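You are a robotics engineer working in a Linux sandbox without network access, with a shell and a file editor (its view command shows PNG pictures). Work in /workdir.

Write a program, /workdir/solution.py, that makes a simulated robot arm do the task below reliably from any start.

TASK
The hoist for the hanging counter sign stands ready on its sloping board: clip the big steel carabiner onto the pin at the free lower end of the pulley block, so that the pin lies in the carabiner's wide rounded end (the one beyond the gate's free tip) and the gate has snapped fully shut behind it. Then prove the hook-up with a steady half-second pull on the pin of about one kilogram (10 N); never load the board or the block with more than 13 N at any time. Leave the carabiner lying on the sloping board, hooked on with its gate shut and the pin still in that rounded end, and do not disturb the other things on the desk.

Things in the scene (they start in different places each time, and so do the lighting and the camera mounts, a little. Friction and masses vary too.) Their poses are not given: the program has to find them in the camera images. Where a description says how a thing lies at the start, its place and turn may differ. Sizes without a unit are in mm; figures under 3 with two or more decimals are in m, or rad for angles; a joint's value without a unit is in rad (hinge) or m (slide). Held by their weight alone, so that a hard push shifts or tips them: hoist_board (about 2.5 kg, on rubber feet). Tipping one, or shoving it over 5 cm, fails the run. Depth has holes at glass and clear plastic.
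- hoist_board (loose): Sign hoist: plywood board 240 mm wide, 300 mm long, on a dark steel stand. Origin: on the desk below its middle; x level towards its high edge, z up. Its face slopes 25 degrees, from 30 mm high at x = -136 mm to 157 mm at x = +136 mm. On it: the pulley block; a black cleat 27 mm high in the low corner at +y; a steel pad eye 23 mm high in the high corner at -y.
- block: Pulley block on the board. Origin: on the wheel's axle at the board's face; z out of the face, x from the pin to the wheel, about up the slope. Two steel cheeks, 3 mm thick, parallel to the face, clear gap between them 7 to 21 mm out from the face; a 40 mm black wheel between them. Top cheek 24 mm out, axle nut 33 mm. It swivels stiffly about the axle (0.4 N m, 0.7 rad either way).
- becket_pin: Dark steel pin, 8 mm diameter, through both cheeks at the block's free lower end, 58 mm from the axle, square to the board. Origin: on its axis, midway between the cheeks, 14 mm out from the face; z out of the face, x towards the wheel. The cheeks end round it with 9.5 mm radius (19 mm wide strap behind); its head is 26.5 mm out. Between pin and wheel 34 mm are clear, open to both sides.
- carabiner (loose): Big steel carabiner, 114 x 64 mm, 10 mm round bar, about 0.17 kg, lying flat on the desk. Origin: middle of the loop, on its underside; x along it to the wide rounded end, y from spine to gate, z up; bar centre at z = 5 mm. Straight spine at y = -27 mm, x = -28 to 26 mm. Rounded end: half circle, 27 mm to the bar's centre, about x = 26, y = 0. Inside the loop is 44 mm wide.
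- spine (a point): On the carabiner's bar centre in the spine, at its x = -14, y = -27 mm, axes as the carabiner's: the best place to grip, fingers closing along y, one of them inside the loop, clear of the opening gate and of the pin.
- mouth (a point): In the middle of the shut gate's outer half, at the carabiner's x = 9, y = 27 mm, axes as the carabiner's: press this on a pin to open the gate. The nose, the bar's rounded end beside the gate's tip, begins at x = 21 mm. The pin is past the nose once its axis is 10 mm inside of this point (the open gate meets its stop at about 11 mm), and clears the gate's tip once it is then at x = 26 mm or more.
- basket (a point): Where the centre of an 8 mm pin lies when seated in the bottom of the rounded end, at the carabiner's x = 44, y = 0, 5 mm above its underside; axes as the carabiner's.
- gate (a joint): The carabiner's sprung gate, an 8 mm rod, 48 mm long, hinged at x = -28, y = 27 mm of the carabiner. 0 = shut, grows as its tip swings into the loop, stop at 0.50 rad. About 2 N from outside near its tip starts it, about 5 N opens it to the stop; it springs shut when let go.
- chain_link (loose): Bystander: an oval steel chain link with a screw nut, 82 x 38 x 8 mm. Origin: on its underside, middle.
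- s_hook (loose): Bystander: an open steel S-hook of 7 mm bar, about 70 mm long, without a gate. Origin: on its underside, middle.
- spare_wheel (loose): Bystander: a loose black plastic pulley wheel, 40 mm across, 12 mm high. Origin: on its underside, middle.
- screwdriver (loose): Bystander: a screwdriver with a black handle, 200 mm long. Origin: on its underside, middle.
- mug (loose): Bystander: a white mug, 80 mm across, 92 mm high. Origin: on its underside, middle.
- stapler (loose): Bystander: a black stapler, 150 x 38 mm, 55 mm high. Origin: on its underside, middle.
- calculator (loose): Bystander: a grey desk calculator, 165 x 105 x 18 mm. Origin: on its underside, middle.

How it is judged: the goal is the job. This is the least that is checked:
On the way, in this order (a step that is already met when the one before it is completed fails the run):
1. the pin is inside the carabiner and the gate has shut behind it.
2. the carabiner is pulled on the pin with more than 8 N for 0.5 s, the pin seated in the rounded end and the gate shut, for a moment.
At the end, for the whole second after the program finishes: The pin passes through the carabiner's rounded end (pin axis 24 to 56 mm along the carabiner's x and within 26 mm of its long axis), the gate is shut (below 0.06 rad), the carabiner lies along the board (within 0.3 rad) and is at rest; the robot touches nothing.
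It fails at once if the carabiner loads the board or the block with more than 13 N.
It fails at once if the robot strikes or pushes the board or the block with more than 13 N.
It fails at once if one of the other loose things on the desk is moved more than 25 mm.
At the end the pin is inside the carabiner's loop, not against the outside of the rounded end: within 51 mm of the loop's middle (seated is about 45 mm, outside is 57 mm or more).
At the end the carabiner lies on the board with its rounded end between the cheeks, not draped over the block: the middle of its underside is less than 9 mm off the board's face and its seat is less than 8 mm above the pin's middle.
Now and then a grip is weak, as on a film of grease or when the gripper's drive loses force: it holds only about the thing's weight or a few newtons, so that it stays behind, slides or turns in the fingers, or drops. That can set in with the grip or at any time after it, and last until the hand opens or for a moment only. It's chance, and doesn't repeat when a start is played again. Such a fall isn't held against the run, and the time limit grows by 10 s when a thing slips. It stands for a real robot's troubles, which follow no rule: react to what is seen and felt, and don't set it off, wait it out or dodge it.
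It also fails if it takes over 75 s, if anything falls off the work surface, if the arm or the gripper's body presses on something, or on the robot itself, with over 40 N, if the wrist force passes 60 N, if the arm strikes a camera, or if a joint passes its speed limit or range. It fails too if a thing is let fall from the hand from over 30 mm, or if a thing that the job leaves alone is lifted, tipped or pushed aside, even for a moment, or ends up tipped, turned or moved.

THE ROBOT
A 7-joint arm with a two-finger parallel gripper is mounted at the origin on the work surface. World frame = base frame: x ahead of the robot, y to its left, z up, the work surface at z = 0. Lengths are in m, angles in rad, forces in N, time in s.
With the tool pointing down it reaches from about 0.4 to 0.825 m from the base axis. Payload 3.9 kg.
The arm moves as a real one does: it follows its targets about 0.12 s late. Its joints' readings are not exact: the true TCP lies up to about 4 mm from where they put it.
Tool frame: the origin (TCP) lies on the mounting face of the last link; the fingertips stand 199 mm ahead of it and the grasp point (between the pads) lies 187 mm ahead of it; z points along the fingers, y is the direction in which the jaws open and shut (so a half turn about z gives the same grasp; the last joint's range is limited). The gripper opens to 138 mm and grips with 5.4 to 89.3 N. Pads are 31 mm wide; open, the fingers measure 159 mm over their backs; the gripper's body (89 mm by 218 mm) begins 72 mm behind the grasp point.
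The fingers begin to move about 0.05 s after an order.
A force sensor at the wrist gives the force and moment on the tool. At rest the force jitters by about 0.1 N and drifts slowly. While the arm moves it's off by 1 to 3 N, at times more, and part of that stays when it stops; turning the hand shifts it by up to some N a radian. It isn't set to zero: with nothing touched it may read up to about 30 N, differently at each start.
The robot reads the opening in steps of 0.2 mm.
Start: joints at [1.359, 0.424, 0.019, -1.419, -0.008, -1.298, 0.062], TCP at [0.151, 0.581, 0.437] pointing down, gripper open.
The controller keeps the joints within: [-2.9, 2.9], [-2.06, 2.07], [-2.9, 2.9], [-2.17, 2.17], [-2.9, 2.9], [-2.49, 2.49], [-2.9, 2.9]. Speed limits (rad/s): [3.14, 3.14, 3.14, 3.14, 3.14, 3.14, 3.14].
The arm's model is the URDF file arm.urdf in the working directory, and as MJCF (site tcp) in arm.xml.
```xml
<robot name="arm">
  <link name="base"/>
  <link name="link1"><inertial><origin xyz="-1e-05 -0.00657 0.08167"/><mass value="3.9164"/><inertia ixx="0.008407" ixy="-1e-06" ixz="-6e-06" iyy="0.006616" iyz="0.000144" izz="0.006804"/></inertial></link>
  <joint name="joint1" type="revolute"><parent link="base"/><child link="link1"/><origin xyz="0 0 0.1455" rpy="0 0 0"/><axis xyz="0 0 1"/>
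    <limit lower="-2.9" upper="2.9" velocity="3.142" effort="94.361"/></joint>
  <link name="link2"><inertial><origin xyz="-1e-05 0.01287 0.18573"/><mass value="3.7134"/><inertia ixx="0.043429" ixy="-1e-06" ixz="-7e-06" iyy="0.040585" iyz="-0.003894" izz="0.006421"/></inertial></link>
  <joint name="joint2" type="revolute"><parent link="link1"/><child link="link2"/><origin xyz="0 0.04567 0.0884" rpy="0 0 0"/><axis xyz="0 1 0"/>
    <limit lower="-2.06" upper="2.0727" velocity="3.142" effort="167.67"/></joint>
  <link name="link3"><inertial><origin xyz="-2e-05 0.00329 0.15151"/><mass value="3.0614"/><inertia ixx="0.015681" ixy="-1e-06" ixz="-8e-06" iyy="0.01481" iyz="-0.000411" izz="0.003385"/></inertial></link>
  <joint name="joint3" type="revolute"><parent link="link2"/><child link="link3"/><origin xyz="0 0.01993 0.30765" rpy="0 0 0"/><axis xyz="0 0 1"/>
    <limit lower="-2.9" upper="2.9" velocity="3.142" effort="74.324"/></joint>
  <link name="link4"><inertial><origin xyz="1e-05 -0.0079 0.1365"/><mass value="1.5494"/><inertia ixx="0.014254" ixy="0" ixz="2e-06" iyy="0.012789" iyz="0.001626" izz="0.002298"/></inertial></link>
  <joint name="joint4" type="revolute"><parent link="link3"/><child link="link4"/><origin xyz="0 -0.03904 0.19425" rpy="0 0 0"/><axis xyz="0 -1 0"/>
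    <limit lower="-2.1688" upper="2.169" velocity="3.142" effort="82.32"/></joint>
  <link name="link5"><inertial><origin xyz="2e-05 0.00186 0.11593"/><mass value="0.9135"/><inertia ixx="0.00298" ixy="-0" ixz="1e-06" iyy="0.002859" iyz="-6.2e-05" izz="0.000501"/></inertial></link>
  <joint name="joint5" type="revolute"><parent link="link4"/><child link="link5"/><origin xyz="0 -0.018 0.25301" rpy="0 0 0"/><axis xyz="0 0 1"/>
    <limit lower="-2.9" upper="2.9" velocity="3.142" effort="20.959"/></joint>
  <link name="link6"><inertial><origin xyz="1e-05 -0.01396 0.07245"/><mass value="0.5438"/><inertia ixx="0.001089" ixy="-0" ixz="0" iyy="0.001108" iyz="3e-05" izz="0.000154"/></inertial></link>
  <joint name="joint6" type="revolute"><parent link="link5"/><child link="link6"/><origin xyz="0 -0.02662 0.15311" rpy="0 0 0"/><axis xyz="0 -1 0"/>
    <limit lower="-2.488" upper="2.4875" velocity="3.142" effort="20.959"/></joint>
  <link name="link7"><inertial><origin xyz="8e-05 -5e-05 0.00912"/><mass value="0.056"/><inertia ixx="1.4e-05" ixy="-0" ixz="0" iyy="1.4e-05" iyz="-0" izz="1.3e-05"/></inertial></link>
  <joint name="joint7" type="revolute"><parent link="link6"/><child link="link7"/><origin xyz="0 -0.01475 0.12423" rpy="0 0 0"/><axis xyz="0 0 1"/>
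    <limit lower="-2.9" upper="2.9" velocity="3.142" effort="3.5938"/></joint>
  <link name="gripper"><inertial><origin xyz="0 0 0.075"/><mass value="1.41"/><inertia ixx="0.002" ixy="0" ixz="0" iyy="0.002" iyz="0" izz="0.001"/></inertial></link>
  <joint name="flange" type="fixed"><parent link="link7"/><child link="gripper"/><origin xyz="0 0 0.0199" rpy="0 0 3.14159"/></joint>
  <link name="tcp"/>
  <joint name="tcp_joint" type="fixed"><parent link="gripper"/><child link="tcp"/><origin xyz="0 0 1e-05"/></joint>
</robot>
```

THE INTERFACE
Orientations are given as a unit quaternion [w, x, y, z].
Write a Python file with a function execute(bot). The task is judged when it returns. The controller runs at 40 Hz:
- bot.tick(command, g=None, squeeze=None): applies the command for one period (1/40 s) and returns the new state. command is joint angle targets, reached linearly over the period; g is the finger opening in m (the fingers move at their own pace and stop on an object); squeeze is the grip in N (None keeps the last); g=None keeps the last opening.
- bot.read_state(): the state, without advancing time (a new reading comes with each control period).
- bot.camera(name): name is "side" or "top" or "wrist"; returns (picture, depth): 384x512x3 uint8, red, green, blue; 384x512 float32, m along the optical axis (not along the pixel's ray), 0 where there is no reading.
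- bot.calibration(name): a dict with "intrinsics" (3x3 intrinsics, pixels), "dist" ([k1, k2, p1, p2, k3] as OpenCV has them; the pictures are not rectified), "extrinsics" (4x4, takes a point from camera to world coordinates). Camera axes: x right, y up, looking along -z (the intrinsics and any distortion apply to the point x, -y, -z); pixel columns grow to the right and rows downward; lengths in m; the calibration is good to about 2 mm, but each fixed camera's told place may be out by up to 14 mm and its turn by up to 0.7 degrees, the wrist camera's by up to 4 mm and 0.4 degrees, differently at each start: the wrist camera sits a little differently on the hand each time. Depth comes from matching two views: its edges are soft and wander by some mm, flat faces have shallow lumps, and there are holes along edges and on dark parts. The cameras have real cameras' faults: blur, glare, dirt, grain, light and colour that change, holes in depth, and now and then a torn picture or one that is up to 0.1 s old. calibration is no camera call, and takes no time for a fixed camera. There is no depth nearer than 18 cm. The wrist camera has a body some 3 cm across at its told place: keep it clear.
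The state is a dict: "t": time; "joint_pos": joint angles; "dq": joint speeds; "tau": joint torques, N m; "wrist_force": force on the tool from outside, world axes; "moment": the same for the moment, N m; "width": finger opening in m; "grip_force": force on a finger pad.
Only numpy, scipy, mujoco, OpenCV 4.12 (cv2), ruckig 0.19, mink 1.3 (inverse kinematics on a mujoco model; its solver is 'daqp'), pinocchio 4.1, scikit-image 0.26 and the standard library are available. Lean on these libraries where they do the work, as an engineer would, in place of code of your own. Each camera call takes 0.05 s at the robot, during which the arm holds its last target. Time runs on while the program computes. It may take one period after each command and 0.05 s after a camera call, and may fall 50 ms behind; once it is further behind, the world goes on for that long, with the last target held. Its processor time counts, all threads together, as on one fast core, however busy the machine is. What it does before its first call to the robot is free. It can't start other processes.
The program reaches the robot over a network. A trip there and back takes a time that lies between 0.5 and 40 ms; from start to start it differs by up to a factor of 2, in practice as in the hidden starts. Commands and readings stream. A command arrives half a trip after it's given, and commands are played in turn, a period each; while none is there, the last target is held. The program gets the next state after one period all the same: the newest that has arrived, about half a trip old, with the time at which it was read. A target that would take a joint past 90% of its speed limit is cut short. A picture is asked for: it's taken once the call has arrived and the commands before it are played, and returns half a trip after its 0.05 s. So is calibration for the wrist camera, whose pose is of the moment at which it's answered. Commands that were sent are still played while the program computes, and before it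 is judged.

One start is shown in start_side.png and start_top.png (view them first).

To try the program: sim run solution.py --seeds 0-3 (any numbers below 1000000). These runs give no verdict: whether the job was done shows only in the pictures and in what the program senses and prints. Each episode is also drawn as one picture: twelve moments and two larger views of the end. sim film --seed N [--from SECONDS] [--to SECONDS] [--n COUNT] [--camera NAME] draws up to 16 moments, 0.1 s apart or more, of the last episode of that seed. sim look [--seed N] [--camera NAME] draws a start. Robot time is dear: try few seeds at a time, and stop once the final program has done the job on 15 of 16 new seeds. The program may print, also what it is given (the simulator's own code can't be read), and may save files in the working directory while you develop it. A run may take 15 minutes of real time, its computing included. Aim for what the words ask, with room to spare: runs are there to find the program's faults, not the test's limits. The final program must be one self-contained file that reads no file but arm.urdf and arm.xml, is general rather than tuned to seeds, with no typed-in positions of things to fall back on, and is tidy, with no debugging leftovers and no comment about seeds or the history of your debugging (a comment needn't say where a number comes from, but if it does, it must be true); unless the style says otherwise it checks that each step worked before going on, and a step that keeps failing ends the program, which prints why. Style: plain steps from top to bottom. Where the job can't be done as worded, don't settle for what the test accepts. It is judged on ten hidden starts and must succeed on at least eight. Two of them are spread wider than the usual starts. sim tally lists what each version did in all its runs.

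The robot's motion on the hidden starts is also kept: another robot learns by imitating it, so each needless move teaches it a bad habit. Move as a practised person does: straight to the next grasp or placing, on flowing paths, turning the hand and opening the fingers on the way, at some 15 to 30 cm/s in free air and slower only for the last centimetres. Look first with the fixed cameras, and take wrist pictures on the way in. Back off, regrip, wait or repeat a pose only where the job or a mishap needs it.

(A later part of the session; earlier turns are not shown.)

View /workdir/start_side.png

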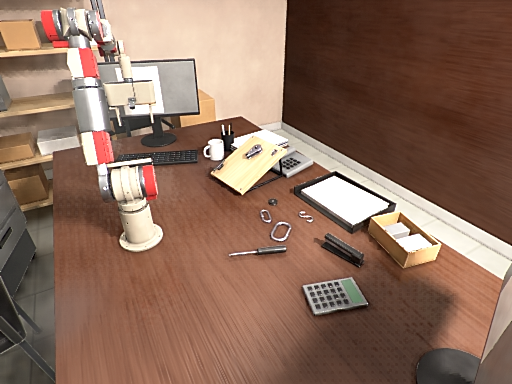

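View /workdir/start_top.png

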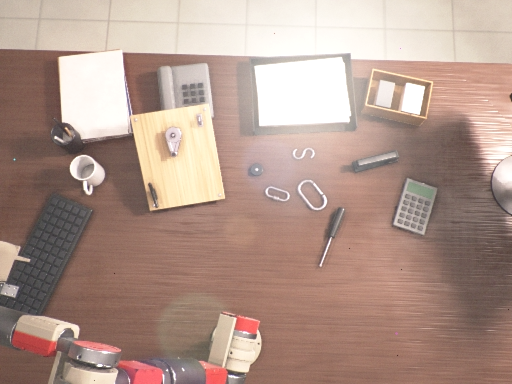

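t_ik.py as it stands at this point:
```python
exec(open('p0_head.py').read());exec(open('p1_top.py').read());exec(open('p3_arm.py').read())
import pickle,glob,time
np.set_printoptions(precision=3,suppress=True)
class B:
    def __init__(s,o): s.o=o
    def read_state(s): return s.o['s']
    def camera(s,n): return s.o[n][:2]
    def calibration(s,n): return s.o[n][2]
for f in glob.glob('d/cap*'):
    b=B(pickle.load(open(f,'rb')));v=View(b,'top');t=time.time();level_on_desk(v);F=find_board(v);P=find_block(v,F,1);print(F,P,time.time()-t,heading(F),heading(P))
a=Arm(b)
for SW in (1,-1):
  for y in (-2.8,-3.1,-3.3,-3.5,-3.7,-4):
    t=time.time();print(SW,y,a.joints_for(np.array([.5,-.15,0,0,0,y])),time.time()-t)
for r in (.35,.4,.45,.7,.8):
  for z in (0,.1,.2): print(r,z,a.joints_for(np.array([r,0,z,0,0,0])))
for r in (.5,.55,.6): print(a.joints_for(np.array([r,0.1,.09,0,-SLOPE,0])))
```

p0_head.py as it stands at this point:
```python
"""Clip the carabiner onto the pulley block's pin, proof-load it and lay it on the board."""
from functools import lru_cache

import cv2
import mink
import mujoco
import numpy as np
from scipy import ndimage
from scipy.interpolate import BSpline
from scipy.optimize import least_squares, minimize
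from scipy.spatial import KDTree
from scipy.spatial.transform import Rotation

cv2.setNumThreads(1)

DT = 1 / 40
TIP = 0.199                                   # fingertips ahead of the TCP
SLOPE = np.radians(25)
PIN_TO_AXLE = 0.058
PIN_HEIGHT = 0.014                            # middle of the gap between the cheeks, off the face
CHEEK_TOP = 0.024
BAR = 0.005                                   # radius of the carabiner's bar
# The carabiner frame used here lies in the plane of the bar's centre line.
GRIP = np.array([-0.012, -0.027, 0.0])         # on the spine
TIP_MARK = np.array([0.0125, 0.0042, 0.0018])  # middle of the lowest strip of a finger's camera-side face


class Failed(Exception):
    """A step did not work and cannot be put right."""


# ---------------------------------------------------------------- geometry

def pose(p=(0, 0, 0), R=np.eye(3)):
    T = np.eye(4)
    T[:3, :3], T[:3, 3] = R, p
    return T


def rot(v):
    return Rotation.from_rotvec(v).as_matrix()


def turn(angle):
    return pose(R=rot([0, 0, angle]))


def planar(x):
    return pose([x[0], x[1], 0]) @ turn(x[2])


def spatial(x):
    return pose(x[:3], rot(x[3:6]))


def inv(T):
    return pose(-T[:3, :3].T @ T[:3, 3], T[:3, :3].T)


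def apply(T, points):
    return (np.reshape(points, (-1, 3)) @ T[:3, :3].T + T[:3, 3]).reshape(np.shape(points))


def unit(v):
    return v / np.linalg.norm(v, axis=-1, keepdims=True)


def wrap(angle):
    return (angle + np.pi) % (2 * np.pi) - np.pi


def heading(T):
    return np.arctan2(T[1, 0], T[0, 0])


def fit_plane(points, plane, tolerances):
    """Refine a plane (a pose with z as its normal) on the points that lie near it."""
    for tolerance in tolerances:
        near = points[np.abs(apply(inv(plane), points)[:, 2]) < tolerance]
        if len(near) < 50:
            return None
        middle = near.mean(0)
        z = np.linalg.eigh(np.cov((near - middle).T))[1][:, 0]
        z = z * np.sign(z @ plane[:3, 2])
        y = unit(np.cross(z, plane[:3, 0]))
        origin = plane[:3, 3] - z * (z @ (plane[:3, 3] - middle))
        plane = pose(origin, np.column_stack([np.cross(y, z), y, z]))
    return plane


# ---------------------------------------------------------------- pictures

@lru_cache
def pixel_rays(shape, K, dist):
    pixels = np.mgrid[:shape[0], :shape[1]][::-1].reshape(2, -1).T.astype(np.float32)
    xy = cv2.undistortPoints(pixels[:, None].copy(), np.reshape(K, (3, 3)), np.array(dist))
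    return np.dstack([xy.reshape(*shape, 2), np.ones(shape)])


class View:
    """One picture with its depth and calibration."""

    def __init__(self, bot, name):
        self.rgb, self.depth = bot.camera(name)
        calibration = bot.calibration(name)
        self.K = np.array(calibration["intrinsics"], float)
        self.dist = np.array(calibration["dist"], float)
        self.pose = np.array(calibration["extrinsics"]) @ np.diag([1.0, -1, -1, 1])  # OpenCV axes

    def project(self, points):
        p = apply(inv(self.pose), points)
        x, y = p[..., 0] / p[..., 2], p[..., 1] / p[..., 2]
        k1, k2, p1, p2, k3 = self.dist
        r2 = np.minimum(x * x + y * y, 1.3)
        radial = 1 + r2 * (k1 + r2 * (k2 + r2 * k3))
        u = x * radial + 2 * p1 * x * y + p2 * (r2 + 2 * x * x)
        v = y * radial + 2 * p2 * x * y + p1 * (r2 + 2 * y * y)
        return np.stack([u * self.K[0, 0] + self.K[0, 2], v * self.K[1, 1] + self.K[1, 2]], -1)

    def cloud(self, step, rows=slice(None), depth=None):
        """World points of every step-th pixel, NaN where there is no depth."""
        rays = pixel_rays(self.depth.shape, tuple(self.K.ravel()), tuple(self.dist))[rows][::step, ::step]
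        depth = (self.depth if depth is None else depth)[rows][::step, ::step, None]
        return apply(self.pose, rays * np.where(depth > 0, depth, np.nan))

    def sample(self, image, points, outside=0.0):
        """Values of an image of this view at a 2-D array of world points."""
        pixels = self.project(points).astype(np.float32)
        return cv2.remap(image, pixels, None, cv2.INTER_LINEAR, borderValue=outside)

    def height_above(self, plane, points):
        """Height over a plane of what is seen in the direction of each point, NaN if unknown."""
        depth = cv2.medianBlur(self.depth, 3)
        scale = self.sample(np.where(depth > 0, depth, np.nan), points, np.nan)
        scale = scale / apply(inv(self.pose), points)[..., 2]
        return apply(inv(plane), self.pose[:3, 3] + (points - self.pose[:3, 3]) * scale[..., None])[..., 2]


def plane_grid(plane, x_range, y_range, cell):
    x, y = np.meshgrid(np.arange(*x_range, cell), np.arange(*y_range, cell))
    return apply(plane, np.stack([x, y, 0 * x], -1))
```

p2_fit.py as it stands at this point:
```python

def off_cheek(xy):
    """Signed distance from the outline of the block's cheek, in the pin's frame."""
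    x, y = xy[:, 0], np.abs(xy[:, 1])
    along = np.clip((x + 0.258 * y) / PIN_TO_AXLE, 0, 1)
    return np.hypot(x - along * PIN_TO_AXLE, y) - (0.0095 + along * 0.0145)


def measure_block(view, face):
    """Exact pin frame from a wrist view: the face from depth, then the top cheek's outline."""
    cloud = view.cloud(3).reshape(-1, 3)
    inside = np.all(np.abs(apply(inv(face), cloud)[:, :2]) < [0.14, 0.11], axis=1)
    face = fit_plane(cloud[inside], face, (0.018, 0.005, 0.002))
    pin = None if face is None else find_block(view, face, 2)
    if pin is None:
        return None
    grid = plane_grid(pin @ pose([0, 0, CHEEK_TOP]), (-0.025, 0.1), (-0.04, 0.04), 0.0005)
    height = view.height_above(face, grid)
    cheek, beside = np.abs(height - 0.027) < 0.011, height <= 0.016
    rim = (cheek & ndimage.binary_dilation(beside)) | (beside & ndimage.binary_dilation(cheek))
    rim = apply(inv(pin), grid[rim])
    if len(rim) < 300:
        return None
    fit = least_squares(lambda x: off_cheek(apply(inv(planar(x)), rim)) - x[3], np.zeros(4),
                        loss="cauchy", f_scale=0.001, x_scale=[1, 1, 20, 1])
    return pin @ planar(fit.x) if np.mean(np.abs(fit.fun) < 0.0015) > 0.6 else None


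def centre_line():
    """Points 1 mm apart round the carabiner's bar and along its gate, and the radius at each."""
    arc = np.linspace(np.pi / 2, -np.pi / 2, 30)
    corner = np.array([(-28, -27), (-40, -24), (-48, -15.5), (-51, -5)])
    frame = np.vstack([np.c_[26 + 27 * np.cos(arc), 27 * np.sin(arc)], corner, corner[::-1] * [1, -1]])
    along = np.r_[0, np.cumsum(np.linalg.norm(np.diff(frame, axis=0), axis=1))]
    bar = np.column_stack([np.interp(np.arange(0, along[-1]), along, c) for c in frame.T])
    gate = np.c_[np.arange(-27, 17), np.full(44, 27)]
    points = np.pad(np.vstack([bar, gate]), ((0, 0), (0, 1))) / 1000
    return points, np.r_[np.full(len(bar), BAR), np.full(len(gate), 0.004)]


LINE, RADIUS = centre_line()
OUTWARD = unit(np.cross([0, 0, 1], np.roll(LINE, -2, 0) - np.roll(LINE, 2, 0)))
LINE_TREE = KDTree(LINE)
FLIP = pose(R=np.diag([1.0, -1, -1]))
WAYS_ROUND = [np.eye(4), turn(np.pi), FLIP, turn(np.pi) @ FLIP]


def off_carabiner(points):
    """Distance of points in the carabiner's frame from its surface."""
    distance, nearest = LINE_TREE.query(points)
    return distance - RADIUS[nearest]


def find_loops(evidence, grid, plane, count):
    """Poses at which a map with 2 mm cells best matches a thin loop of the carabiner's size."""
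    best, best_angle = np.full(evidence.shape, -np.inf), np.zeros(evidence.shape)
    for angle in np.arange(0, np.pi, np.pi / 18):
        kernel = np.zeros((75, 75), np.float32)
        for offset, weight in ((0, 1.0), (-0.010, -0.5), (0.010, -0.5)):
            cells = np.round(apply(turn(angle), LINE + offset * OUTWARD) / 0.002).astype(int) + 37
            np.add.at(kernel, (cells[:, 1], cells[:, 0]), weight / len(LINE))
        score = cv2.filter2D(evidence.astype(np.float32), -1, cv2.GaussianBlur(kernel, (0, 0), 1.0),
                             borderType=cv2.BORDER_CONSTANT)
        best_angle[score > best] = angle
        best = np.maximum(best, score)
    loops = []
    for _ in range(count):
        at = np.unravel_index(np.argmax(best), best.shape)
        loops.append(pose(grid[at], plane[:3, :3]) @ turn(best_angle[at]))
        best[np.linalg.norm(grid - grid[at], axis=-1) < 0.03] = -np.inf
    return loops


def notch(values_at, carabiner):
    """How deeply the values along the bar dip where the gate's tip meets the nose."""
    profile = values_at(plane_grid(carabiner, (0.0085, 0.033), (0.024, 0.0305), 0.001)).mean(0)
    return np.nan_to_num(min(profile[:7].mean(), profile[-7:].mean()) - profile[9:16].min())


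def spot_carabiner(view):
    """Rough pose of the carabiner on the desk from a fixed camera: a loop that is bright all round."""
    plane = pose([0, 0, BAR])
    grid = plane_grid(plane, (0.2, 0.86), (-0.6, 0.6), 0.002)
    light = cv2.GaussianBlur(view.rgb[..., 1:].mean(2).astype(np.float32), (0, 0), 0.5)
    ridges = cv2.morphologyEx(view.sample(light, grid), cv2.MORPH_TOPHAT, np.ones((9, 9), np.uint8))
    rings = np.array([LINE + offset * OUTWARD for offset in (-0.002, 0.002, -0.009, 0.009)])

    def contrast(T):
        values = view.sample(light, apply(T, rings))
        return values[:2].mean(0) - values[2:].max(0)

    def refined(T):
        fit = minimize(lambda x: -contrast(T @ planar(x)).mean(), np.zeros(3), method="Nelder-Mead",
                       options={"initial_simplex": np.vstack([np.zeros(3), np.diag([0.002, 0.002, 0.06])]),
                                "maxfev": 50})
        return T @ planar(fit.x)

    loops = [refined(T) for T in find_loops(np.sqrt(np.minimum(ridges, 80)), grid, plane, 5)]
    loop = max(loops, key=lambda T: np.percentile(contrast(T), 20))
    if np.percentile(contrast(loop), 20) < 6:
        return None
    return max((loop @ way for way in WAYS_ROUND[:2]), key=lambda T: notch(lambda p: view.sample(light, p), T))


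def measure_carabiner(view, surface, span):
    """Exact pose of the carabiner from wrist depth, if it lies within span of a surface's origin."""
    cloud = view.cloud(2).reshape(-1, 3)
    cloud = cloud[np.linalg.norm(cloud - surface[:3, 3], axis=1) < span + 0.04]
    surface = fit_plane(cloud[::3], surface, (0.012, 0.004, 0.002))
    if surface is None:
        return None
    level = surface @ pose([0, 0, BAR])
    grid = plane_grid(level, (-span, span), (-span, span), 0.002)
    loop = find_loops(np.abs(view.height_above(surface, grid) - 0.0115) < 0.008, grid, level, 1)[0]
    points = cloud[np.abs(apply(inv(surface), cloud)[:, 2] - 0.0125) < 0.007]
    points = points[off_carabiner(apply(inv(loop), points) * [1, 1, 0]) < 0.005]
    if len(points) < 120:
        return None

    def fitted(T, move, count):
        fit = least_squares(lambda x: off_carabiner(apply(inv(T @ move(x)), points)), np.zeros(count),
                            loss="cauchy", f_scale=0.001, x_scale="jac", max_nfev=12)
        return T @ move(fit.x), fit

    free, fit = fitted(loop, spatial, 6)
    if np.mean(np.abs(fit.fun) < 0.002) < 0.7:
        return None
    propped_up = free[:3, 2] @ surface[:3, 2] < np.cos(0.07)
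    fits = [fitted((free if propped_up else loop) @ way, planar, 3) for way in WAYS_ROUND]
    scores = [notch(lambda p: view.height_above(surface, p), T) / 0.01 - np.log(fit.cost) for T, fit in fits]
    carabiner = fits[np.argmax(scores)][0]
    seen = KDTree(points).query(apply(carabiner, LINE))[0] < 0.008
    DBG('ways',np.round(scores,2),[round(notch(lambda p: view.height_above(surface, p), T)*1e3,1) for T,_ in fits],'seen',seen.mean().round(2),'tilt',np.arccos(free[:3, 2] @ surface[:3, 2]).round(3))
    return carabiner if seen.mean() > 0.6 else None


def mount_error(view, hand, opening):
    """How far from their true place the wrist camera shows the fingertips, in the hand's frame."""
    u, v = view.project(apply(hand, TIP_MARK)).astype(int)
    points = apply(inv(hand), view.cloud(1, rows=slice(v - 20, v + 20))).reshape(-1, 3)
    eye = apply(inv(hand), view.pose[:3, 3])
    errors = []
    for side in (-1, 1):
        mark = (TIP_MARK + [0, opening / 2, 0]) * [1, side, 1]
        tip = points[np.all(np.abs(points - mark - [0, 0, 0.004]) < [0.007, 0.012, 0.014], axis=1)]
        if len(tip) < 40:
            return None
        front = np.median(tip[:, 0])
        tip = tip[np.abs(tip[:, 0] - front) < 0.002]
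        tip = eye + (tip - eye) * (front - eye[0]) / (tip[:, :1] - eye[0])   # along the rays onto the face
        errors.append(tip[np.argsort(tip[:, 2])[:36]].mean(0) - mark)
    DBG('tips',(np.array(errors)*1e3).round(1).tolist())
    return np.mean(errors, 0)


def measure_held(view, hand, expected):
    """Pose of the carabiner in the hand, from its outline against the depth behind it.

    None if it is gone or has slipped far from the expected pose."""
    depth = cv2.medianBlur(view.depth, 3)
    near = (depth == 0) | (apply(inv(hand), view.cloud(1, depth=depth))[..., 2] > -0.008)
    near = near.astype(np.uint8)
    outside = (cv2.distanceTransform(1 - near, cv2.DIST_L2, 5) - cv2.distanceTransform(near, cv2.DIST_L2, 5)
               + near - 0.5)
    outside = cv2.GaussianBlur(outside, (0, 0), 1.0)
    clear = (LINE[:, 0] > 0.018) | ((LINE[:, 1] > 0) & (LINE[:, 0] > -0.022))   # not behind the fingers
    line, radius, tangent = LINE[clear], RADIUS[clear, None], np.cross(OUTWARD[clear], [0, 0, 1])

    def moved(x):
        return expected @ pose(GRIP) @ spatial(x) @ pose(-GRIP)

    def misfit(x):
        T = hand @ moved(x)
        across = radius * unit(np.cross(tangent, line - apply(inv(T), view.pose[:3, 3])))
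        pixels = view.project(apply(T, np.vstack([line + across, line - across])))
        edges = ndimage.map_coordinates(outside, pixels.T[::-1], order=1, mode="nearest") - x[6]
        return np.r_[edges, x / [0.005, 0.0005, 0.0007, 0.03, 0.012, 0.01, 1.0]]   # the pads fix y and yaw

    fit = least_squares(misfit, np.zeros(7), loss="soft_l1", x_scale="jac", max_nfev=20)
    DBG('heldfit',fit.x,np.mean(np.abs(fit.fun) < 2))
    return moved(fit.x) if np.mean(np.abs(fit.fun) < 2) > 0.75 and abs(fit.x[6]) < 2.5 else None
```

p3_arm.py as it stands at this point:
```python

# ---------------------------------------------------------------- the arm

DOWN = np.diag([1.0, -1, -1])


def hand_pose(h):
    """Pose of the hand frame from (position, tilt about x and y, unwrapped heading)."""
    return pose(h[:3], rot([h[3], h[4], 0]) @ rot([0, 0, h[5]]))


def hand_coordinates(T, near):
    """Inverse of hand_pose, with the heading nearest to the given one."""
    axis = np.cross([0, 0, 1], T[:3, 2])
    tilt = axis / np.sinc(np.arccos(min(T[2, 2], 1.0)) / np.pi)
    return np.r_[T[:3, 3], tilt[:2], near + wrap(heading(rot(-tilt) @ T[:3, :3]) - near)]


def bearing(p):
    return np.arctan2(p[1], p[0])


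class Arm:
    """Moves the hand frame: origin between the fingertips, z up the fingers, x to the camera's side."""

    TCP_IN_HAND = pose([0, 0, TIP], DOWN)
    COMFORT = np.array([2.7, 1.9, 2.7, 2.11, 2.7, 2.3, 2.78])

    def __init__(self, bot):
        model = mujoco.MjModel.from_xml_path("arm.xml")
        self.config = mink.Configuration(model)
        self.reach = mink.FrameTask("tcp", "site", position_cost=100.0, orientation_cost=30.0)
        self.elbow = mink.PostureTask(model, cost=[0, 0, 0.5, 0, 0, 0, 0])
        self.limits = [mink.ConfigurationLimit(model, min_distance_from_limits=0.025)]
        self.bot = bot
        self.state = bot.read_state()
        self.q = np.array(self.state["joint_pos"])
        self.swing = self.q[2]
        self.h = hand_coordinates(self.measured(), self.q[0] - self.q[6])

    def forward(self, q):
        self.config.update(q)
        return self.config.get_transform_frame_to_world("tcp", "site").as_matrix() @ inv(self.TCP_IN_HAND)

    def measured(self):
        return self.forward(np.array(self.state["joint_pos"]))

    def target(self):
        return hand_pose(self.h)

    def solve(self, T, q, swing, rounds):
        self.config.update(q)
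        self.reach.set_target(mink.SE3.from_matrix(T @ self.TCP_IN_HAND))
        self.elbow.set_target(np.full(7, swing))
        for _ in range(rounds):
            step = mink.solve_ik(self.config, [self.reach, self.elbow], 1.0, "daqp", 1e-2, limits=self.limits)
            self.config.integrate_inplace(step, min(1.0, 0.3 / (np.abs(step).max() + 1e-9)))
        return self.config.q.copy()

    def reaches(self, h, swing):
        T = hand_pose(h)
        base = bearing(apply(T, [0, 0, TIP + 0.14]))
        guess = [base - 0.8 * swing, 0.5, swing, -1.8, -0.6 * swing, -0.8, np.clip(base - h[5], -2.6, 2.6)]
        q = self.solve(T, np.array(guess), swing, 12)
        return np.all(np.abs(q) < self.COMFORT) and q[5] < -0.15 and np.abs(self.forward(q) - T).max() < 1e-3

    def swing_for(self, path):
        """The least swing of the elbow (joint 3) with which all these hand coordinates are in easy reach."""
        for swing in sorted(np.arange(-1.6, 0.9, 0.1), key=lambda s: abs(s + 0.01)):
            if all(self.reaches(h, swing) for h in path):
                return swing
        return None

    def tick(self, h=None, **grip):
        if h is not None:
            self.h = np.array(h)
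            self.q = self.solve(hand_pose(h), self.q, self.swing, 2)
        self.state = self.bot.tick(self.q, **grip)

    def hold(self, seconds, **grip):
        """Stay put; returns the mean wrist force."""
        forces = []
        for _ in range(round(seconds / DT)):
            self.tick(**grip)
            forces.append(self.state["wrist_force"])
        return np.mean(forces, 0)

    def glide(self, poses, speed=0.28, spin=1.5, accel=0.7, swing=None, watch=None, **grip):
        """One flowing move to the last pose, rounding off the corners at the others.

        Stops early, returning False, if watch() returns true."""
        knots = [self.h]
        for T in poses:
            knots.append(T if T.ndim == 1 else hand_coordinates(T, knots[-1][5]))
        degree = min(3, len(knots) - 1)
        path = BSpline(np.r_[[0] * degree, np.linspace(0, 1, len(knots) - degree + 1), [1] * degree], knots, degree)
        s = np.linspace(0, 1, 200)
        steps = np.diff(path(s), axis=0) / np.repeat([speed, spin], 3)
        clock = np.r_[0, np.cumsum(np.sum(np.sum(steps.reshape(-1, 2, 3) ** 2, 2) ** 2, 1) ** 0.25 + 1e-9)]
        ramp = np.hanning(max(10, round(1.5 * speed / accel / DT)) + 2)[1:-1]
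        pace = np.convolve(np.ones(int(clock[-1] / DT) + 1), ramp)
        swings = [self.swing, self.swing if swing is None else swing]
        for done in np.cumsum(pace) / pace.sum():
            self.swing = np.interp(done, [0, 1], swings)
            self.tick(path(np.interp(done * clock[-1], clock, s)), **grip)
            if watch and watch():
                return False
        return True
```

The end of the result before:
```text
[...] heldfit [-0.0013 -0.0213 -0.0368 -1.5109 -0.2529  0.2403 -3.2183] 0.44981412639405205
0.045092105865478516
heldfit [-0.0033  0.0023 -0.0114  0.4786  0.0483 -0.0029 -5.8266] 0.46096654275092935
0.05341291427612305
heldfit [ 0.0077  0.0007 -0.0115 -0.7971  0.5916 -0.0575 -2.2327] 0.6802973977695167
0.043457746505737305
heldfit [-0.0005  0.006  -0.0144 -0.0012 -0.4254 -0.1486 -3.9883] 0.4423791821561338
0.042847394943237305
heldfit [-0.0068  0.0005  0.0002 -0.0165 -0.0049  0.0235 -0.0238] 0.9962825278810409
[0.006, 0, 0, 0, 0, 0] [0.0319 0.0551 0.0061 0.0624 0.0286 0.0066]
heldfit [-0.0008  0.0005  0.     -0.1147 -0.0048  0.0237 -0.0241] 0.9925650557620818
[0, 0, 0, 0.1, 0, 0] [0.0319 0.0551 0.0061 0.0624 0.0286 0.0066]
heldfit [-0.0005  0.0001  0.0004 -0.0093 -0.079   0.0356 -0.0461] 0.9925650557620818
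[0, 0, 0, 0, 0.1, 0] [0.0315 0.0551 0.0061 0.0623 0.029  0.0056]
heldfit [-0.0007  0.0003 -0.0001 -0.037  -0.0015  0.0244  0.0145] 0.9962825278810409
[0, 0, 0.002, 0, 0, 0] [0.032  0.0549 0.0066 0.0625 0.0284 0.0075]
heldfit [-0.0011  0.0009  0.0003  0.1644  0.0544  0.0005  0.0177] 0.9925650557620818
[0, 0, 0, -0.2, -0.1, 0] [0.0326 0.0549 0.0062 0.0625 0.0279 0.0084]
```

```bash
cd /workdir; python - <<'E'
s=open('p0_head.py').read()
s=s.replace("[0.0125, 0.0042, 0.0018]","[0.0115, 0.006, 0.0036]")
s=s.replace('''

# ---------------------------------------------------------------- geometry''','''

class Mishap(Exception):
    """A step did not work; the carabiner has to be put down and taken again."""


# ---------------------------------------------------------------- geometry''')
s=s.replace('''def planar(x):''','''def pitch(angle):
    return pose(R=rot([0, angle, 0]))


def planar(x):''')
open('p0_head.py','w').write(s)

s=open('p2_fit.py').read()
a=s.index('def measure_carabiner');b=s.index('def mount_error')
s=s[:a]+'''def measure_carabiner(view, surface, span):
    """Exact pose of the carabiner and of the surface under it, from wrist depth.

    Searches within span of the surface's origin; None if it is not there."""
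    cloud = view.cloud(2)
    local = apply(inv(surface), cloud)
    within = np.all(np.abs(local[..., :2]) < span, axis=-1) & (np.abs(local[..., 2] - 0.02) < 0.038)
    surface = fit_plane(cloud[within][::3], surface, (0.012, 0.004, 0.002))
    if surface is None:
        return None
    depth = cv2.medianBlur(view.depth, 3)[::2, ::2]
    size = int(0.010 * view.K[0, 0] / np.median(depth[within])) | 1
    thin = cloud[within & (cv2.morphologyEx(depth, cv2.MORPH_BLACKHAT, np.ones((size, size), np.uint8)) > 0.0055)]
    grid = plane_grid(surface, (-span, span), (-span, span), 0.002)
    borders = -span - 0.001 + 0.002 * np.arange(len(grid) + 1)
    evidence = np.histogram2d(*apply(inv(surface), thin).T[1::-1], [borders, borders])[0] > 0
    for loop in find_loops(evidence, grid, surface, 3):
        points = thin[off_carabiner(apply(inv(loop), thin) * [1, 1, 0]) < 0.005]
        carabiner = fit_carabiner(view, points, loop) if len(points) > 100 else None
        if carabiner is not None:
            return carabiner, surface
    return None


def fit_carabiner(view, points, loop):
    """Fit the carabiner to points above a rough pose on a surface, and tell which way round it lies."""
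    some = points[::1 + len(points) // 400]

    def fitted(T, move, count):
        fit = least_squares(lambda x: off_carabiner(apply(inv(T @ move(x)), some)), np.zeros(count),
                            loss="cauchy", f_scale=0.001, x_scale="jac", ftol=1e-3, max_nfev=20)
        return T @ move(fit.x), fit

    free, fit = fitted(fit_plane(points, loop, (0.1,)), spatial, 6)
    seen = KDTree(points).query(apply(free, LINE))[0] < 0.008
    DBG('free',np.mean(np.abs(fit.fun) < 0.0025).round(2),'seen',seen.mean().round(2),'tilt',np.arccos(free[:3, 2] @ loop[:3, 2]).round(3),(inv(loop)@free)[2,3].round(4))
    if np.mean(np.abs(fit.fun) < 0.0025) < 0.7 or seen.mean() < 0.65:
        return None
    lie = inv(loop) @ free
    if lie[2, 2] > np.cos(0.05) and lie[2, 3] < BAR + 0.002:
        free = loop @ pose([*lie[:2, 3], BAR]) @ turn(heading(lie))       # flat on the surface
    fits = [fitted(free @ way, planar, 3) for way in WAYS_ROUND]
    scores = [notch(lambda p: view.height_above(free, p), T) / 0.01 - np.log(fit.cost) for T, fit in fits]
    DBG('ways',np.round(scores,2))
    return fits[np.argmax(scores)][0]


'''+s[b:]
a=s.index('def measure_held')
s=s[:a]+'''def measure_held(view, hand, expected, pin):
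    """Pose of the carabiner in the hand and whether its gate is shut, from its outline against the board.

    None if it is gone or has slipped far from the expected pose."""
    depth = cv2.medianBlur(view.depth, 3)
    line = apply(inv(pin) @ hand @ expected, LINE)
    height = apply(inv(pin), view.cloud(1, depth=depth))[..., 2]
    near = ((depth == 0) | (height > max(0.004, line[:, 2].min() - 0.02))).astype(np.uint8)
    outside = (cv2.distanceTransform(1 - near, cv2.DIST_L2, 5) - cv2.distanceTransform(near, cv2.DIST_L2, 5)
               + near - 0.5)
    outside = cv2.GaussianBlur(outside, (0, 0), 1.0)
    clear = (LINE[:, 0] > 0.012) | ((LINE[:, 1] > 0) & (LINE[:, 0] > -0.022))     # of the fingers
    clear &= (off_cheek(line) > 0.013) | (line[:, 2] > 0.05)                      # and of the block
    bar, radius, tangent = LINE[clear], RADIUS[clear], np.cross(OUTWARD[clear], [0, 0, 1])

    def moved(x):
        return expected @ pose(GRIP) @ spatial(x) @ pose(-GRIP)

    def edge_errors(x):
        T = hand @ moved(x)
        across = radius[:, None] * unit(np.cross(tangent, bar - apply(inv(T), view.pose[:3, 3])))
        pixels = view.project(apply(T, np.vstack([bar + across, bar - across])))
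        return ndimage.map_coordinates(outside, pixels.T[::-1], order=1, mode="nearest") - x[6]

    # It can slide along the spine and roll about it far more easily than move in any other way.
    play = np.array([0.005, 0.0003, 0.0002, 0.01, 0.005, 0.004, 1.0])
    fit = least_squares(lambda x: np.r_[edge_errors(x), x / play], np.zeros(7),
                        loss="soft_l1", x_scale="jac", ftol=1e-4, max_nfev=20)
    matched = np.abs(edge_errors(fit.x)) < 2
    DBG('heldfit',fit.x,matched.mean().round(2),'gate',matched[np.tile(radius < BAR, 2)].mean().round(2),'gate top',np.nanmedian(view.height_above(hand@expected,apply(hand@moved(fit.x),LINE[None,-38:]+[0,0,.004]))).round(4))
    if matched.mean() < 0.75 or abs(fit.x[6]) > 2.5:
        return None
    return moved(fit.x), matched[np.tile(radius < BAR, 2)].mean() > 0.75

'''
open('p2_fit.py','w').write(s)

s=open('p3_arm.py').read()
s=s.replace('''class Arm:''','''def spline(knots):
    """A smooth curve over 0..1 from the first knot to the last that rounds off the others."""
    degree = min(3, len(knots) - 1)
    return BSpline(np.r_[[0] * degree, np.linspace(0, 1, len(knots) - degree + 1), [1] * degree], knots, degree)


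class Arm:''')
s=s.replace("np.arange(-1.6, 0.9, 0.1)","np.arange(-1.3, 0.7, 0.1)")
s=s.replace("        self.swing = self.q[2]\n","        self.swing = self.q[2]\n        self.force_zero = np.array(self.state[\"wrist_force\"])\n")
s=s[:s.index('    def tick(')]+'''    def tick(self, h=None, **grip):
        if h is not None:
            self.h = np.array(h)
            step = self.solve(hand_pose(h), self.q, self.swing, 2) - self.q
            self.q = self.q + step * min(1.0, 2.4 * DT / (np.abs(step).max() + 1e-9))
        self.state = self.bot.tick(self.q, **grip)

    def force(self):
        return self.state["wrist_force"] - self.force_zero

    def settle(self):
        """Let the arm catch up with its target, and zero the force sensor."""
        forces = []
        for _ in range(10):
            self.tick()
            forces.append(self.state["wrist_force"])
        self.force_zero = np.mean(forces[-4:], 0)

    def fingers(self, opening, squeeze=None):
        """Open or close the fingers and wait until they have stopped."""
        widths = []
        while len(widths) < 6 or (np.ptp(widths[-4:]) > 0.0005 and len(widths) < 60):
            self.tick(g=opening, squeeze=squeeze)
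            widths.append(self.state["width"])

    def glide(self, poses, speed=0.28, spin=1.4, swing=None, force_limit=np.inf, stop=lambda: False, **grip):
        """One flowing move to the last pose; speed may be given for the start and each pose.

        Slows down as the force nears its limit. Returns False if that limit or stop() ended it early."""
        knots = [self.h]
        for T in poses:
            knots.append(T if T.ndim == 1 else hand_coordinates(T, knots[-1][5]))
        path, s = spline(knots), np.linspace(0, 1, 300)
        speeds = np.exp(spline(np.log(np.broadcast_to(speed, len(knots))))(s[1:]))
        steps = np.linalg.norm(np.diff(path(s), axis=0).reshape(-1, 2, 3), axis=2)
        swings = [self.swing, self.swing if swing is None else swing]
        needs = [steps[:, 0] / speeds, steps[:, 1] / spin, np.full(len(steps), (np.ptp(swings) + 1e-6) / len(steps))]
        clock = np.r_[0, np.cumsum(np.linalg.norm(needs, ord=4, axis=0))]
        ramp = np.hanning(12 + round(50 * np.max(speed)))[1:-1]
        progress = np.r_[0, np.cumsum(np.convolve(np.ones(int(clock[-1] / DT) + 1), ramp))]
        beat, rate, braking = 0.0, 1.0, False
        while beat < len(progress) - 1 and rate > 0:
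            beat += rate
            done = np.interp(beat, np.arange(len(progress)), progress) / progress[-1]
            self.swing = np.interp(done, [0, 1], swings)
            self.tick(path(np.interp(done * clock[-1], clock, s)), **grip)
            spare = force_limit - np.linalg.norm(self.force())
            if spare < 0:
                DBG('trip',self.force())
                self.ease_off()
                return False
            braking = braking or stop()
            rate = rate - 0.12 if braking else np.clip(spare / 2.5, 0.25, 1.0)
        return not braking

    def ease_off(self):
        """Unload a contact by letting each joint give way in the direction in which it is pushed."""
        start, deflection = self.q, self.state["joint_pos"] - self.q
        for share in np.r_[0.3, 0.6, np.arange(0.9, 2.5, 0.07)]:
            self.q = start + share * deflection
            self.tick()
            if share > 1 and np.linalg.norm(self.force()) < 2.5:
                break
        self.swing = self.q[2]
        self.h = hand_coordinates(self.forward(self.q), self.h[5])

'''
open('p3_arm.py','w').write(s)
E
cat > p4_job.py <<'E'

# ---------------------------------------------------------------- the job

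CLIP_ANGLE = 0.8              # between the carabiner and the block while the gate is pressed
LYING_ANGLE = 0.045           # tail down, so that the carabiner all but lies on the board
HOVER_HEIGHT = 0.08
LOOK_OPENING, GRASP_OPENING = 0.07, 0.028
SQUEEZE = 70.0
PROOF_LOAD = 10.0


def box_floor(x, y, z):
    return [(a, b, z) for a in np.linspace(-x, x, 3) for b in np.linspace(-y, y, 13)]


HAND_BODY = np.array(box_floor(0.045, 0.11, 0.084) + box_floor(0.02, 0.06, 0.068))
FINGERTIPS = np.array(box_floor(0.012, GRASP_OPENING / 2 + 0.011, 0.0))


class Job:
    """The steps of the job, and what has been seen so far."""

    def __init__(self, bot):
        self.bot = bot
        self.arm = Arm(bot)
        self.face = self.pin = None               # the board's face and the pin's foot on it
        self.carabiner = self.surface = None      # where it was last seen lying, and on what
        self.held = None                          # its pose in the hand
        self.mount = None                         # the wrist camera's mount error

    # ---- helpers

    def wrist_view(self):
        self.arm.settle()
        view, hand = View(self.bot, "wrist"), self.arm.measured()
        if self.mount is None:
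            self.mount = mount_error(view, hand, self.arm.state["width"])
        if self.mount is not None:
            view.pose = pose(-hand[:3, :3] @ self.mount) @ view.pose
        return view, hand

    def look(self, measure, tries=2):
        """Measure something in a wrist picture, with a new picture if that does not work."""
        for _ in range(tries):
            result = measure(*self.wrist_view())
            if result is not None:
                return result
        return None

    def lost_grip(self):
        return not 0.006 < self.arm.state["width"] < 0.0135

    def hand_at(self, x, y, angle, height=PIN_HEIGHT, dip=0.0, held=None):
        """Hand coordinates that put the pin at (x, y) mm of the carabiner, at an angle to the block."""
        held = self.held if held is None else held
        side = FLIP if held[2, 2] < 0 else np.eye(4)
        carabiner = self.pin @ pose([0, 0, height]) @ pitch(-dip) @ side @ turn(-angle) @ pose([-x / 1e3, -y / 1e3, 0])
        return hand_coordinates(carabiner @ inv(held), heading(self.pin))

    def pin_in(self, carabiner):
        """The middle of the pin in the carabiner's frame, in mm."""
        return 1e3 * apply(inv(carabiner) @ self.pin, [0, 0, PIN_HEIGHT])

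    def is_hooked(self, carabiner):
        x, y, z = self.pin_in(carabiner)
        return np.hypot(max(abs(x) - 26, 0), y) < 22 and abs(z) < 8

    def clearance(self, points, fittings=0.0):
        """Least distance of world points above or beside the board."""
        plan = apply(inv(pose(self.face[:3, 3]) @ turn(heading(self.face))), points)
        beside = np.max(np.abs(plan[:, :2]) - [0.14, 0.12], axis=1)
        return np.maximum(beside, apply(inv(self.face), points)[:, 2] - fittings).min()

    def travel(self, goal, swing, **options):
        """Go to hand coordinates on the lowest arc that clears the board and the things on the desk."""
        start = self.arm.h
        shape = np.vstack([HAND_BODY, FINGERTIPS * [1, 2, 1] if self.held is None else apply(self.held, LINE[::10])])
        middle = (start + goal) / 2
        middle[:2] = unit(middle[:2]) * (np.hypot(*start[:2]) + np.hypot(*goal[:2])) / 2
        for lift in np.arange(0.0, 0.25, 0.02):
            top = max(start[2], goal[2], 0.08) + lift
            knots = [np.r_[middle[:2], top, middle[3:]], goal]
            if top - goal[2] > 0.03:
                knots.insert(1, goal + [0, 0, min(top - goal[2], 0.06 + 3 * lift), 0, 0, 0])
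            if start[2] < 0.15:
                knots = [start + [0, 0, z, 0, 0, 0] for z in (0.03 + lift / 2, 0.07 + lift)] + knots
            gaps = [self.clearance(apply(hand_pose(h), shape), 0.033)
                    for h in spline([start] + knots)(np.linspace(0, 1, 30))]
            if min(gaps) > min(0.025, gaps[0], gaps[-1]) - 0.002:
                break
        DBG('travel',round(lift,2),goal,swing)
        return self.arm.glide(knots, swing=swing, **options)

    def plan_grasp(self):
        """Hand coordinates for looking and for gripping the spine, and the elbow's swing for both.

        The hand leans along the spine if the board is in its way or a pose is too near the base."""
        spine = self.carabiner @ pose(GRIP) @ (FLIP if self.carabiner[2, 2] < 0 else np.eye(4))
        for lean in (0.0, 0.08, 0.16, -0.08, -0.16, 0.24, -0.24, 0.32, -0.32):
            hand = spine @ pitch(lean)
            room = apply(inv(self.surface) @ hand, FINGERTIPS)[:, 2].min()
            hand = pose(-self.surface[:3, 2] * min(room - 0.001, 0.008)) @ hand
            if self.clearance(apply(hand, HAND_BODY)) < 0.012 - 0.025 * abs(lean):
                continue
            held = inv(hand) @ self.carabiner
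            grasp = hand_coordinates(hand, bearing(hand[:2, 3]) - 0.45)
            look = hand_coordinates(pose(0.065 * self.surface[:3, 2]) @ hand @ pose([-0.012, 0, 0]), grasp[5])
            for extra_turn in np.outer([0, 2 * np.pi], np.eye(6)[5]):
                swing = self.arm.swing_for([grasp + extra_turn, look + extra_turn])
                if swing is not None and self.swing_at_board(held) is not None:
                    DBG('plan lean',lean,'swing',round(swing,1),'clear',self.clearance(apply(hand, HAND_BODY)).round(3))
                    return look + extra_turn, grasp + extra_turn, swing
        raise Failed("the hand cannot get at the carabiner's spine")

    def swing_at_board(self, held):
        return self.arm.swing_for([self.hand_at(12, 66, CLIP_ANGLE, HOVER_HEIGHT, held=held),
                                   self.hand_at(12, 56, CLIP_ANGLE, held=held),
                                   self.hand_at(50, 0, 0, dip=LYING_ANGLE, held=held)])

    def update_block(self, view):
        pin = measure_block(view, self.face)
        if pin is not None:
            DBG('pin moved',(inv(self.pin)@pin)[:3,3],round(heading(inv(self.pin)@pin),3),'at',pin[:3,3])
            shift = pin @ turn(-heading(inv(self.pin) @ pin)) @ inv(self.pin)
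            self.pin, self.face = pin, shift @ self.face
        return pin is not None

    # ---- steps

    def survey(self):
        """Find the board, the block and the carabiner with the top camera."""
        for _ in range(4):
            view = View(self.bot, "top")
            level_on_desk(view)
            self.face = find_board(view)
            self.pin = None if self.face is None else find_block(view, self.face, 1)
            self.carabiner, self.surface = spot_carabiner(view), np.eye(4)
            if self.pin is not None and self.carabiner is not None:
                return
        raise Failed("the top camera does not show the " + ("block" if self.pin is None else "carabiner"))

    def pick_up(self):
        """Go to the carabiner, measure it from close by and grip its spine."""
        arm = self.arm
        for _ in range(2):
            look, _, swing = self.plan_grasp()
            if np.linalg.norm(look[:3] - arm.h[:3]) > 0.04 or abs(look[5] - arm.h[5]) > 0.4:
                self.travel(look, swing, g=LOOK_OPENING)
            below = self.surface @ pose(apply(inv(self.surface), self.carabiner[:3, 3]) * [1, 1, 0])
            from_top_camera = self.mount is None
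            found = self.look(lambda view, hand: measure_carabiner(view, below, 0.1))
            if found is None:
                raise Mishap("the carabiner is not where it was seen")
            if from_top_camera:                   # the board was seen with the same error
                shift = pose(found[0][:3, 3] - self.carabiner[:3, 3])
                self.face, self.pin = shift @ self.face, shift @ self.pin
            self.carabiner, self.surface = found
            _, grasp, swing = self.plan_grasp()
            if abs(grasp[5] - arm.h[5]) < 0.5:
                break
        up = np.r_[self.surface[:3, 2], 0, 0, 0]
        arm.glide([grasp + 0.04 * up, grasp + 0.018 * up, grasp + 0.006 * up, grasp],
                  speed=[0.15, 0.15, 0.06, 0.025, 0.015], swing=swing, force_limit=6.0, g=GRASP_OPENING)
        DBG('down',(inv(hand_pose(grasp))@arm.measured())[:3,3],arm.force())
        if np.linalg.norm(arm.h[:3] - grasp[:3]) > 0.005:
            raise Mishap("the fingers met something on the way down")
        arm.fingers(0.0, SQUEEZE)
        if self.lost_grip():
            raise Mishap("the fingers did not close on the spine")
        held = inv(arm.measured()) @ self.carabiner
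        spine = apply(held, GRIP)
        DBG('gripped',spine,round(heading(held),3),arm.state['width'],arm.force())
        self.held = pose(spine * [1, 0, 1]) @ turn(-heading(held)) @ pose(-spine) @ held   # the pads centre it

    def bring_to_block(self):
        """Carry the carabiner over the board and measure it and the pin in one picture."""
        hover = self.hand_at(12, 62, CLIP_ANGLE, HOVER_HEIGHT)
        if not self.travel(hover, self.swing_at_board(self.held), stop=self.lost_grip):
            raise Mishap("the carabiner slipped out of the fingers")
        found = self.look(lambda view, hand:
                          measure_held(view, hand, self.held, self.pin) if self.update_block(view) else None)
        if found is None or found[0][:3, 2] @ self.held[:3, 2] < np.cos(0.15):
            raise Mishap("the carabiner has turned in the fingers, or the block cannot be seen")
        self.held = found[0]

    def clip_on(self):
        """Press the gate on the pin, pass the nose and swing the rounded end in line with the block."""
        route = [(self.hand_at(11, 59, CLIP_ANGLE, 0.03), 0.12),
                 (self.hand_at(10, 55, CLIP_ANGLE), 0.05),
                 (self.hand_at(10, 48, CLIP_ANGLE), 0.022),
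                 (self.hand_at(10, 40, CLIP_ANGLE), 0.016),      # the gate enters between the cheeks
                 (self.hand_at(10, 31, CLIP_ANGLE), 0.018),
                 (self.hand_at(11, 23, CLIP_ANGLE), 0.018),
                 (self.hand_at(19, 15, CLIP_ANGLE), 0.018),      # midway between the nose and the open gate
                 (self.hand_at(27, 8, CLIP_ANGLE), 0.025),       # the gate snaps shut
                 (self.hand_at(31, 4, CLIP_ANGLE * 0.85), 0.05),
                 (self.hand_at(37, 0, 0, dip=LYING_ANGLE), 0.06)]
        poses, speeds = zip(*route)
        if not self.arm.glide(poses, speed=(0.15, *speeds), spin=0.9, force_limit=7.5, stop=self.lost_grip):
            raise Mishap("the carabiner did not go on to the pin")

    def line_up(self):
        """Bring a carabiner that is already on the pin in line with the block."""
        if not self.arm.glide([self.hand_at(38, 0, 0, dip=LYING_ANGLE)], speed=0.025, spin=0.5,
                              force_limit=7.5, stop=self.lost_grip):
            raise Mishap("the carabiner is caught on the block")

    def check_hooked(self):
        found = self.look(lambda view, hand: measure_held(view, hand, self.held, self.pin))
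        if found is None:
            raise Mishap("the carabiner has moved in the fingers")
        self.held, gate_shut = found
        DBG('hooked',self.pin_in(self.arm.measured() @ self.held))
        if not (gate_shut and self.is_hooked(self.arm.measured() @ self.held)):
            raise Mishap("the gate has not shut behind the pin")

    def proof_pull(self):
        """Pull along the block's axis under force control, and hold the proof load."""
        arm, axis = self.arm, self.pin[:3, 0]
        start, pulled, steady = arm.h, 0.0, 0.0
        aside = self.pin[:3, 1] * (self.pin[:3, 1] @ (self.hand_at(44, 0, 0, dip=LYING_ANGLE) - start)[:3])
        for _ in range(round(7 / DT)):
            load = arm.force() @ axis
            pulled += DT * np.clip(0.001 * (PROOF_LOAD - load), -0.007, 0.007)
            arm.tick(start + np.r_[aside * min(1.0, pulled / 0.005) - axis * pulled, 0, 0, 0])
            steady = steady + DT if load > PROOF_LOAD - 0.8 else 0.0
            seat = self.pin_in(arm.measured() @ self.held)
            if steady > 0.7 or seat[0] > 52 or self.lost_grip() or np.linalg.norm(arm.force()) > 12:
                break
        DBG('pulled',seat,arm.force()@self.pin[:3,:3],pulled)
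        arm.ease_off()
        if steady <= 0.7 or seat[0] < 39:
            raise Mishap("the proof pull did not hold")
        print(f"proof pull held at {load:.1f} N")

    def let_go(self):
        """Open the fingers and rise clear."""
        arm = self.arm
        arm.fingers(GRASP_OPENING)
        self.held = None
        arm.glide([arm.target() @ pose([0, 0, 0.07])], speed=0.15)

    def check_result(self):
        """The carabiner must lie on the board with the pin in its rounded end."""
        found = self.look(lambda view, hand: measure_carabiner(view, self.pin @ pose([-0.04, 0, 0]), 0.1))
        if found is None:
            raise Mishap("the carabiner is not lying by the block")
        self.carabiner, self.surface = found
        DBG('result',self.pin_in(self.carabiner))
        if not self.is_hooked(self.carabiner) or self.pin_in(self.carabiner)[0] < 28:
            raise Mishap("the pin is not in the rounded end")

    def put_down(self):
        """After a mishap: lay down whatever is still between the fingers, and let go."""
        arm = self.arm
        if self.held is not None and arm.state["width"] > 0.004:
            arm.settle()
            hand = arm.target()
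            ground = self.face if self.clearance(hand[None, :3, 3] * [1, 1, 0]) < 0 else np.eye(4)
            height = apply(inv(ground) @ hand, FINGERTIPS)[:, 2].min() - 0.004
            trail = -0.4 * height * (hand @ self.held)[:3, 1]     # a dangling loop tips over flat
            if height > 0.002:
                arm.glide([pose(trail - height * ground[:3, 2]) @ hand], speed=0.03, force_limit=5.0, squeeze=15.0)
        if self.held is not None or self.surface_gap() < 0.04:
            self.let_go()

    def surface_gap(self):
        return min(self.arm.h[2], self.clearance(self.arm.h[None, :3]))

    def search(self):
        """After a mishap: find the carabiner again, under the hand first and then farther afield."""
        arm = self.arm
        foot = apply(self.face, [-0.19, 0, 0]) * [1, 1, 0]
        for place in (None, arm.h[:3] * [1, 1, 0], foot, "top", self.carabiner[:3, 3], self.face[:3, 3], "top"):
            if isinstance(place, str):
                view = View(self.bot, place)
                level_on_desk(view)
                spotted = spot_carabiner(view)
                if spotted is None:
                    continue
                place = spotted[:3, 3]
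            if place is not None:
                xy = unit(place[:2]) * np.clip(np.hypot(*place[:2]), 0.38, 0.75)
                goal = np.r_[xy, 0.22, 0, 0, np.clip(arm.h[5], -2.2, 2.2)]
                arm.glide([np.r_[arm.h[:2], 0.22, arm.h[3:]], goal], swing=arm.swing_for([goal]), g=0.13)
            view, _ = self.wrist_view()
            self.update_block(view)
            for surface, span in ((self.face, 0.19), (pose([*arm.h[:2], 0]), 0.28)):
                found = measure_carabiner(view, surface, span)
                if found is not None:
                    self.carabiner, self.surface = found
                    DBG('found',self.carabiner[:3,3],self.carabiner[:3,2],heading(self.carabiner),self.pin_in(self.carabiner))
                    return
        raise Failed("the carabiner is nowhere to be seen")


def execute(bot):
    job = Job(bot)
    try:
        job.survey()
        for _ in range(4):
            try:
                job.pick_up()
                if job.is_hooked(job.carabiner):
                    job.line_up()
                else:
                    job.bring_to_block()
                    job.clip_on()
                job.check_hooked()
                job.proof_pull()
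                job.let_go()
                job.check_result()
                print("done: the carabiner lies hooked on the pin")
                return
            except Mishap as mishap:
                print("mishap:", mishap)
                job.put_down()
                job.search()
        raise Failed("too many mishaps")
    except Failed as failure:
        print("gave up:", failure)
E
cat >> dbg.py <<'E'
import warnings;warnings.simplefilter('ignore')
_u0=Job.update_block
def _u(s,v):
    r=_u0(s,v);_L['P']=s.pin;return r
Job.update_block=_u
E
cat > touch.py <<'E'
_f0=Arm.fingers
def _f(s,o,q=None):
    if o==0:
        s.settle();h=s.h.copy();z=s.measured()[2,3]
        for i in range(70):
            s.tick(s.h-[0,0,.005*DT,0,0,0])
            if s.force()[2]>2: break
        DBG('TOUCH gap mm',round(1e3*(h[2]-s.measured()[2,3]),2));s.glide([h+[0,0,.012,0,0,0]],speed=.05);s.glide([h],speed=.015)
    _f0(s,o,q)
Arm.fingers=_f
E
cat p[0-4]_*.py dbg.py touch.py > run.py; sim run run.py --seeds 1-3
```

```text
seed 1: ran (24.17 s, 0.47 s of it while the program computed)
  peaks (forces smoothed over 0.04 s; joint_speed as a share of its limit): {'wrist_N': 9.58, 'joint_speed': 0.5}
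  printed:
    0.00 plan lean 0.0 swing -0.2 clear 0.031
    0.00 travel 0.0 [ 0.4407 -0.0456  0.066   0.      0.     -2.8772] -0.19999999999999907
    4.60 tips [[0.1, 1.4, -1.3], [-0.0, 1.3, 0.0]]
    4.60 free 0.99 seen 0.92 tilt 0.022 0.0051
    4.60 ways [ 9.19 10.18  9.56  9.22]
    4.60 plan lean 0.0 swing -0.1 clear 0.03
    6.38 down [-0.     -0.      0.0002] [-0.7667  0.1556 -0.2999]
    7.01 TOUCH gap mm 1.02
    8.88 gripped [ 0.0011 -0.0002  0.0035] -0.006 0.009072 [0.0771 0.0666 2.4417]
    8.88 travel 0.0 [ 0.4607  0.1147  0.1361  0.0364 -0.4349 -0.5657] -1.0999999999999999
    11.76 pin moved [-0.0018  0.001   0.0018] 0.02 at [0.5524 0.179  0.0989]
    11.76 heldfit [ 0.0005  0.0002  0.     -0.001  -0.0026  0.0033 -0.3901] 1.0 gate 1.0 gate top 0.0039
    16.65 heldfit [-0.0013  0.0012  0.0001  0.0143 -0.0013  0.0005 -0.5295] 1.0 gate 1.0 gate top 0.0045
    16.65 hooked [37.4055  1.0725  0.4736]
    20.79 pulled [46.2771 -0.129  -2.4559] [ 9.7826  0.9125 -1.5538] 0.014874240664632431
    proof pull held at 9.8 N
    22.74 free 0.98 seen 0.87 tilt 0.067 0.0085
    22.74 ways [10.47  9.14  9.21  9.59]
    22.74 result [46.558   0.6231  2.9001]
    done: the carabiner lies hooked on the pin
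    tag 123515
seed 2: ran (26.02 s, 0.45 s of it while the program computed)
  peaks (forces smoothed over 0.04 s; joint_speed as a share of its limit): {'wrist_N': 11.33, 'joint_speed': 0.39}
  printed:
    0.00 plan lean 0.0 swing 0.0 clear 0.253
    0.00 travel 0.0 [ 0.5192 -0.267   0.066   0.      0.     -2.6292] 1.1102230246251565e-15
    5.03 tips [[1.7, -0.4, -1.2], [1.8, 0.9, -3.0]]
    5.03 free 0.98 seen 1.0 tilt 0.023 0.0052
    5.03 ways [ 9.34 10.55  9.76  9.4 ]
    5.03 plan lean 0.0 swing 0.0 clear 0.253
    6.78 down [0.0007 0.0005 0.0003] [-0.1178 -0.7905  0.6825]
    7.78 TOUCH gap mm 2.86
    9.68 gripped [ 0.0009 -0.0015  0.0032] -0.002 0.008424000000000001 [ 0.1956 -0.1064  2.3735]
    9.68 travel 0.04 [ 0.442   0.2105  0.1313 -0.0637 -0.4364 -1.1027] -0.8999999999999997
    12.73 pin moved [-0.0032 -0.008   0.002 ] 0.039 at [0.5509 0.218  0.0988]
    12.73 heldfit [-0.0026 -0.0016 -0.0001 -0.0235  0.0032 -0.0037 -0.3269] 1.0 gate 1.0 gate top 0.0038
    17.57 heldfit [-0.0014 -0.0004  0.      0.0054 -0.0007 -0.0009 -0.3853] 1.0 gate 1.0 gate top 0.0057
    17.57 hooked [36.7664  0.0688  0.3569]
    22.47 pulled [46.9291 -0.0869 -2.7398] [ 9.7642 -1.603  -4.8204] 0.01689484048760462
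    proof pull held at 9.7 N
    24.59 free 0.99 seen 0.82 tilt 0.067 0.0084
    24.59 ways [10.67  9.36  9.35  9.88]
    24.59 result [45.1748  3.9258  2.8365]
    done: the carabiner lies hooked on the pin
    tag 141957
seed 3: ran (2.07 s, 0.71 s of it while the program computed)
  peaks (forces smoothed over 0.04 s; joint_speed as a share of its limit): {'wrist_N': 0.62, 'joint_speed': 0.01}
  printed:
    gave up: the hand cannot get at the carabiner's spine
    tag 154056
seed 1 drawn, picture: /workdir/pics/film_8_1.png
seed 2 drawn, picture: /workdir/pics/film_8_2.png
3 run
```

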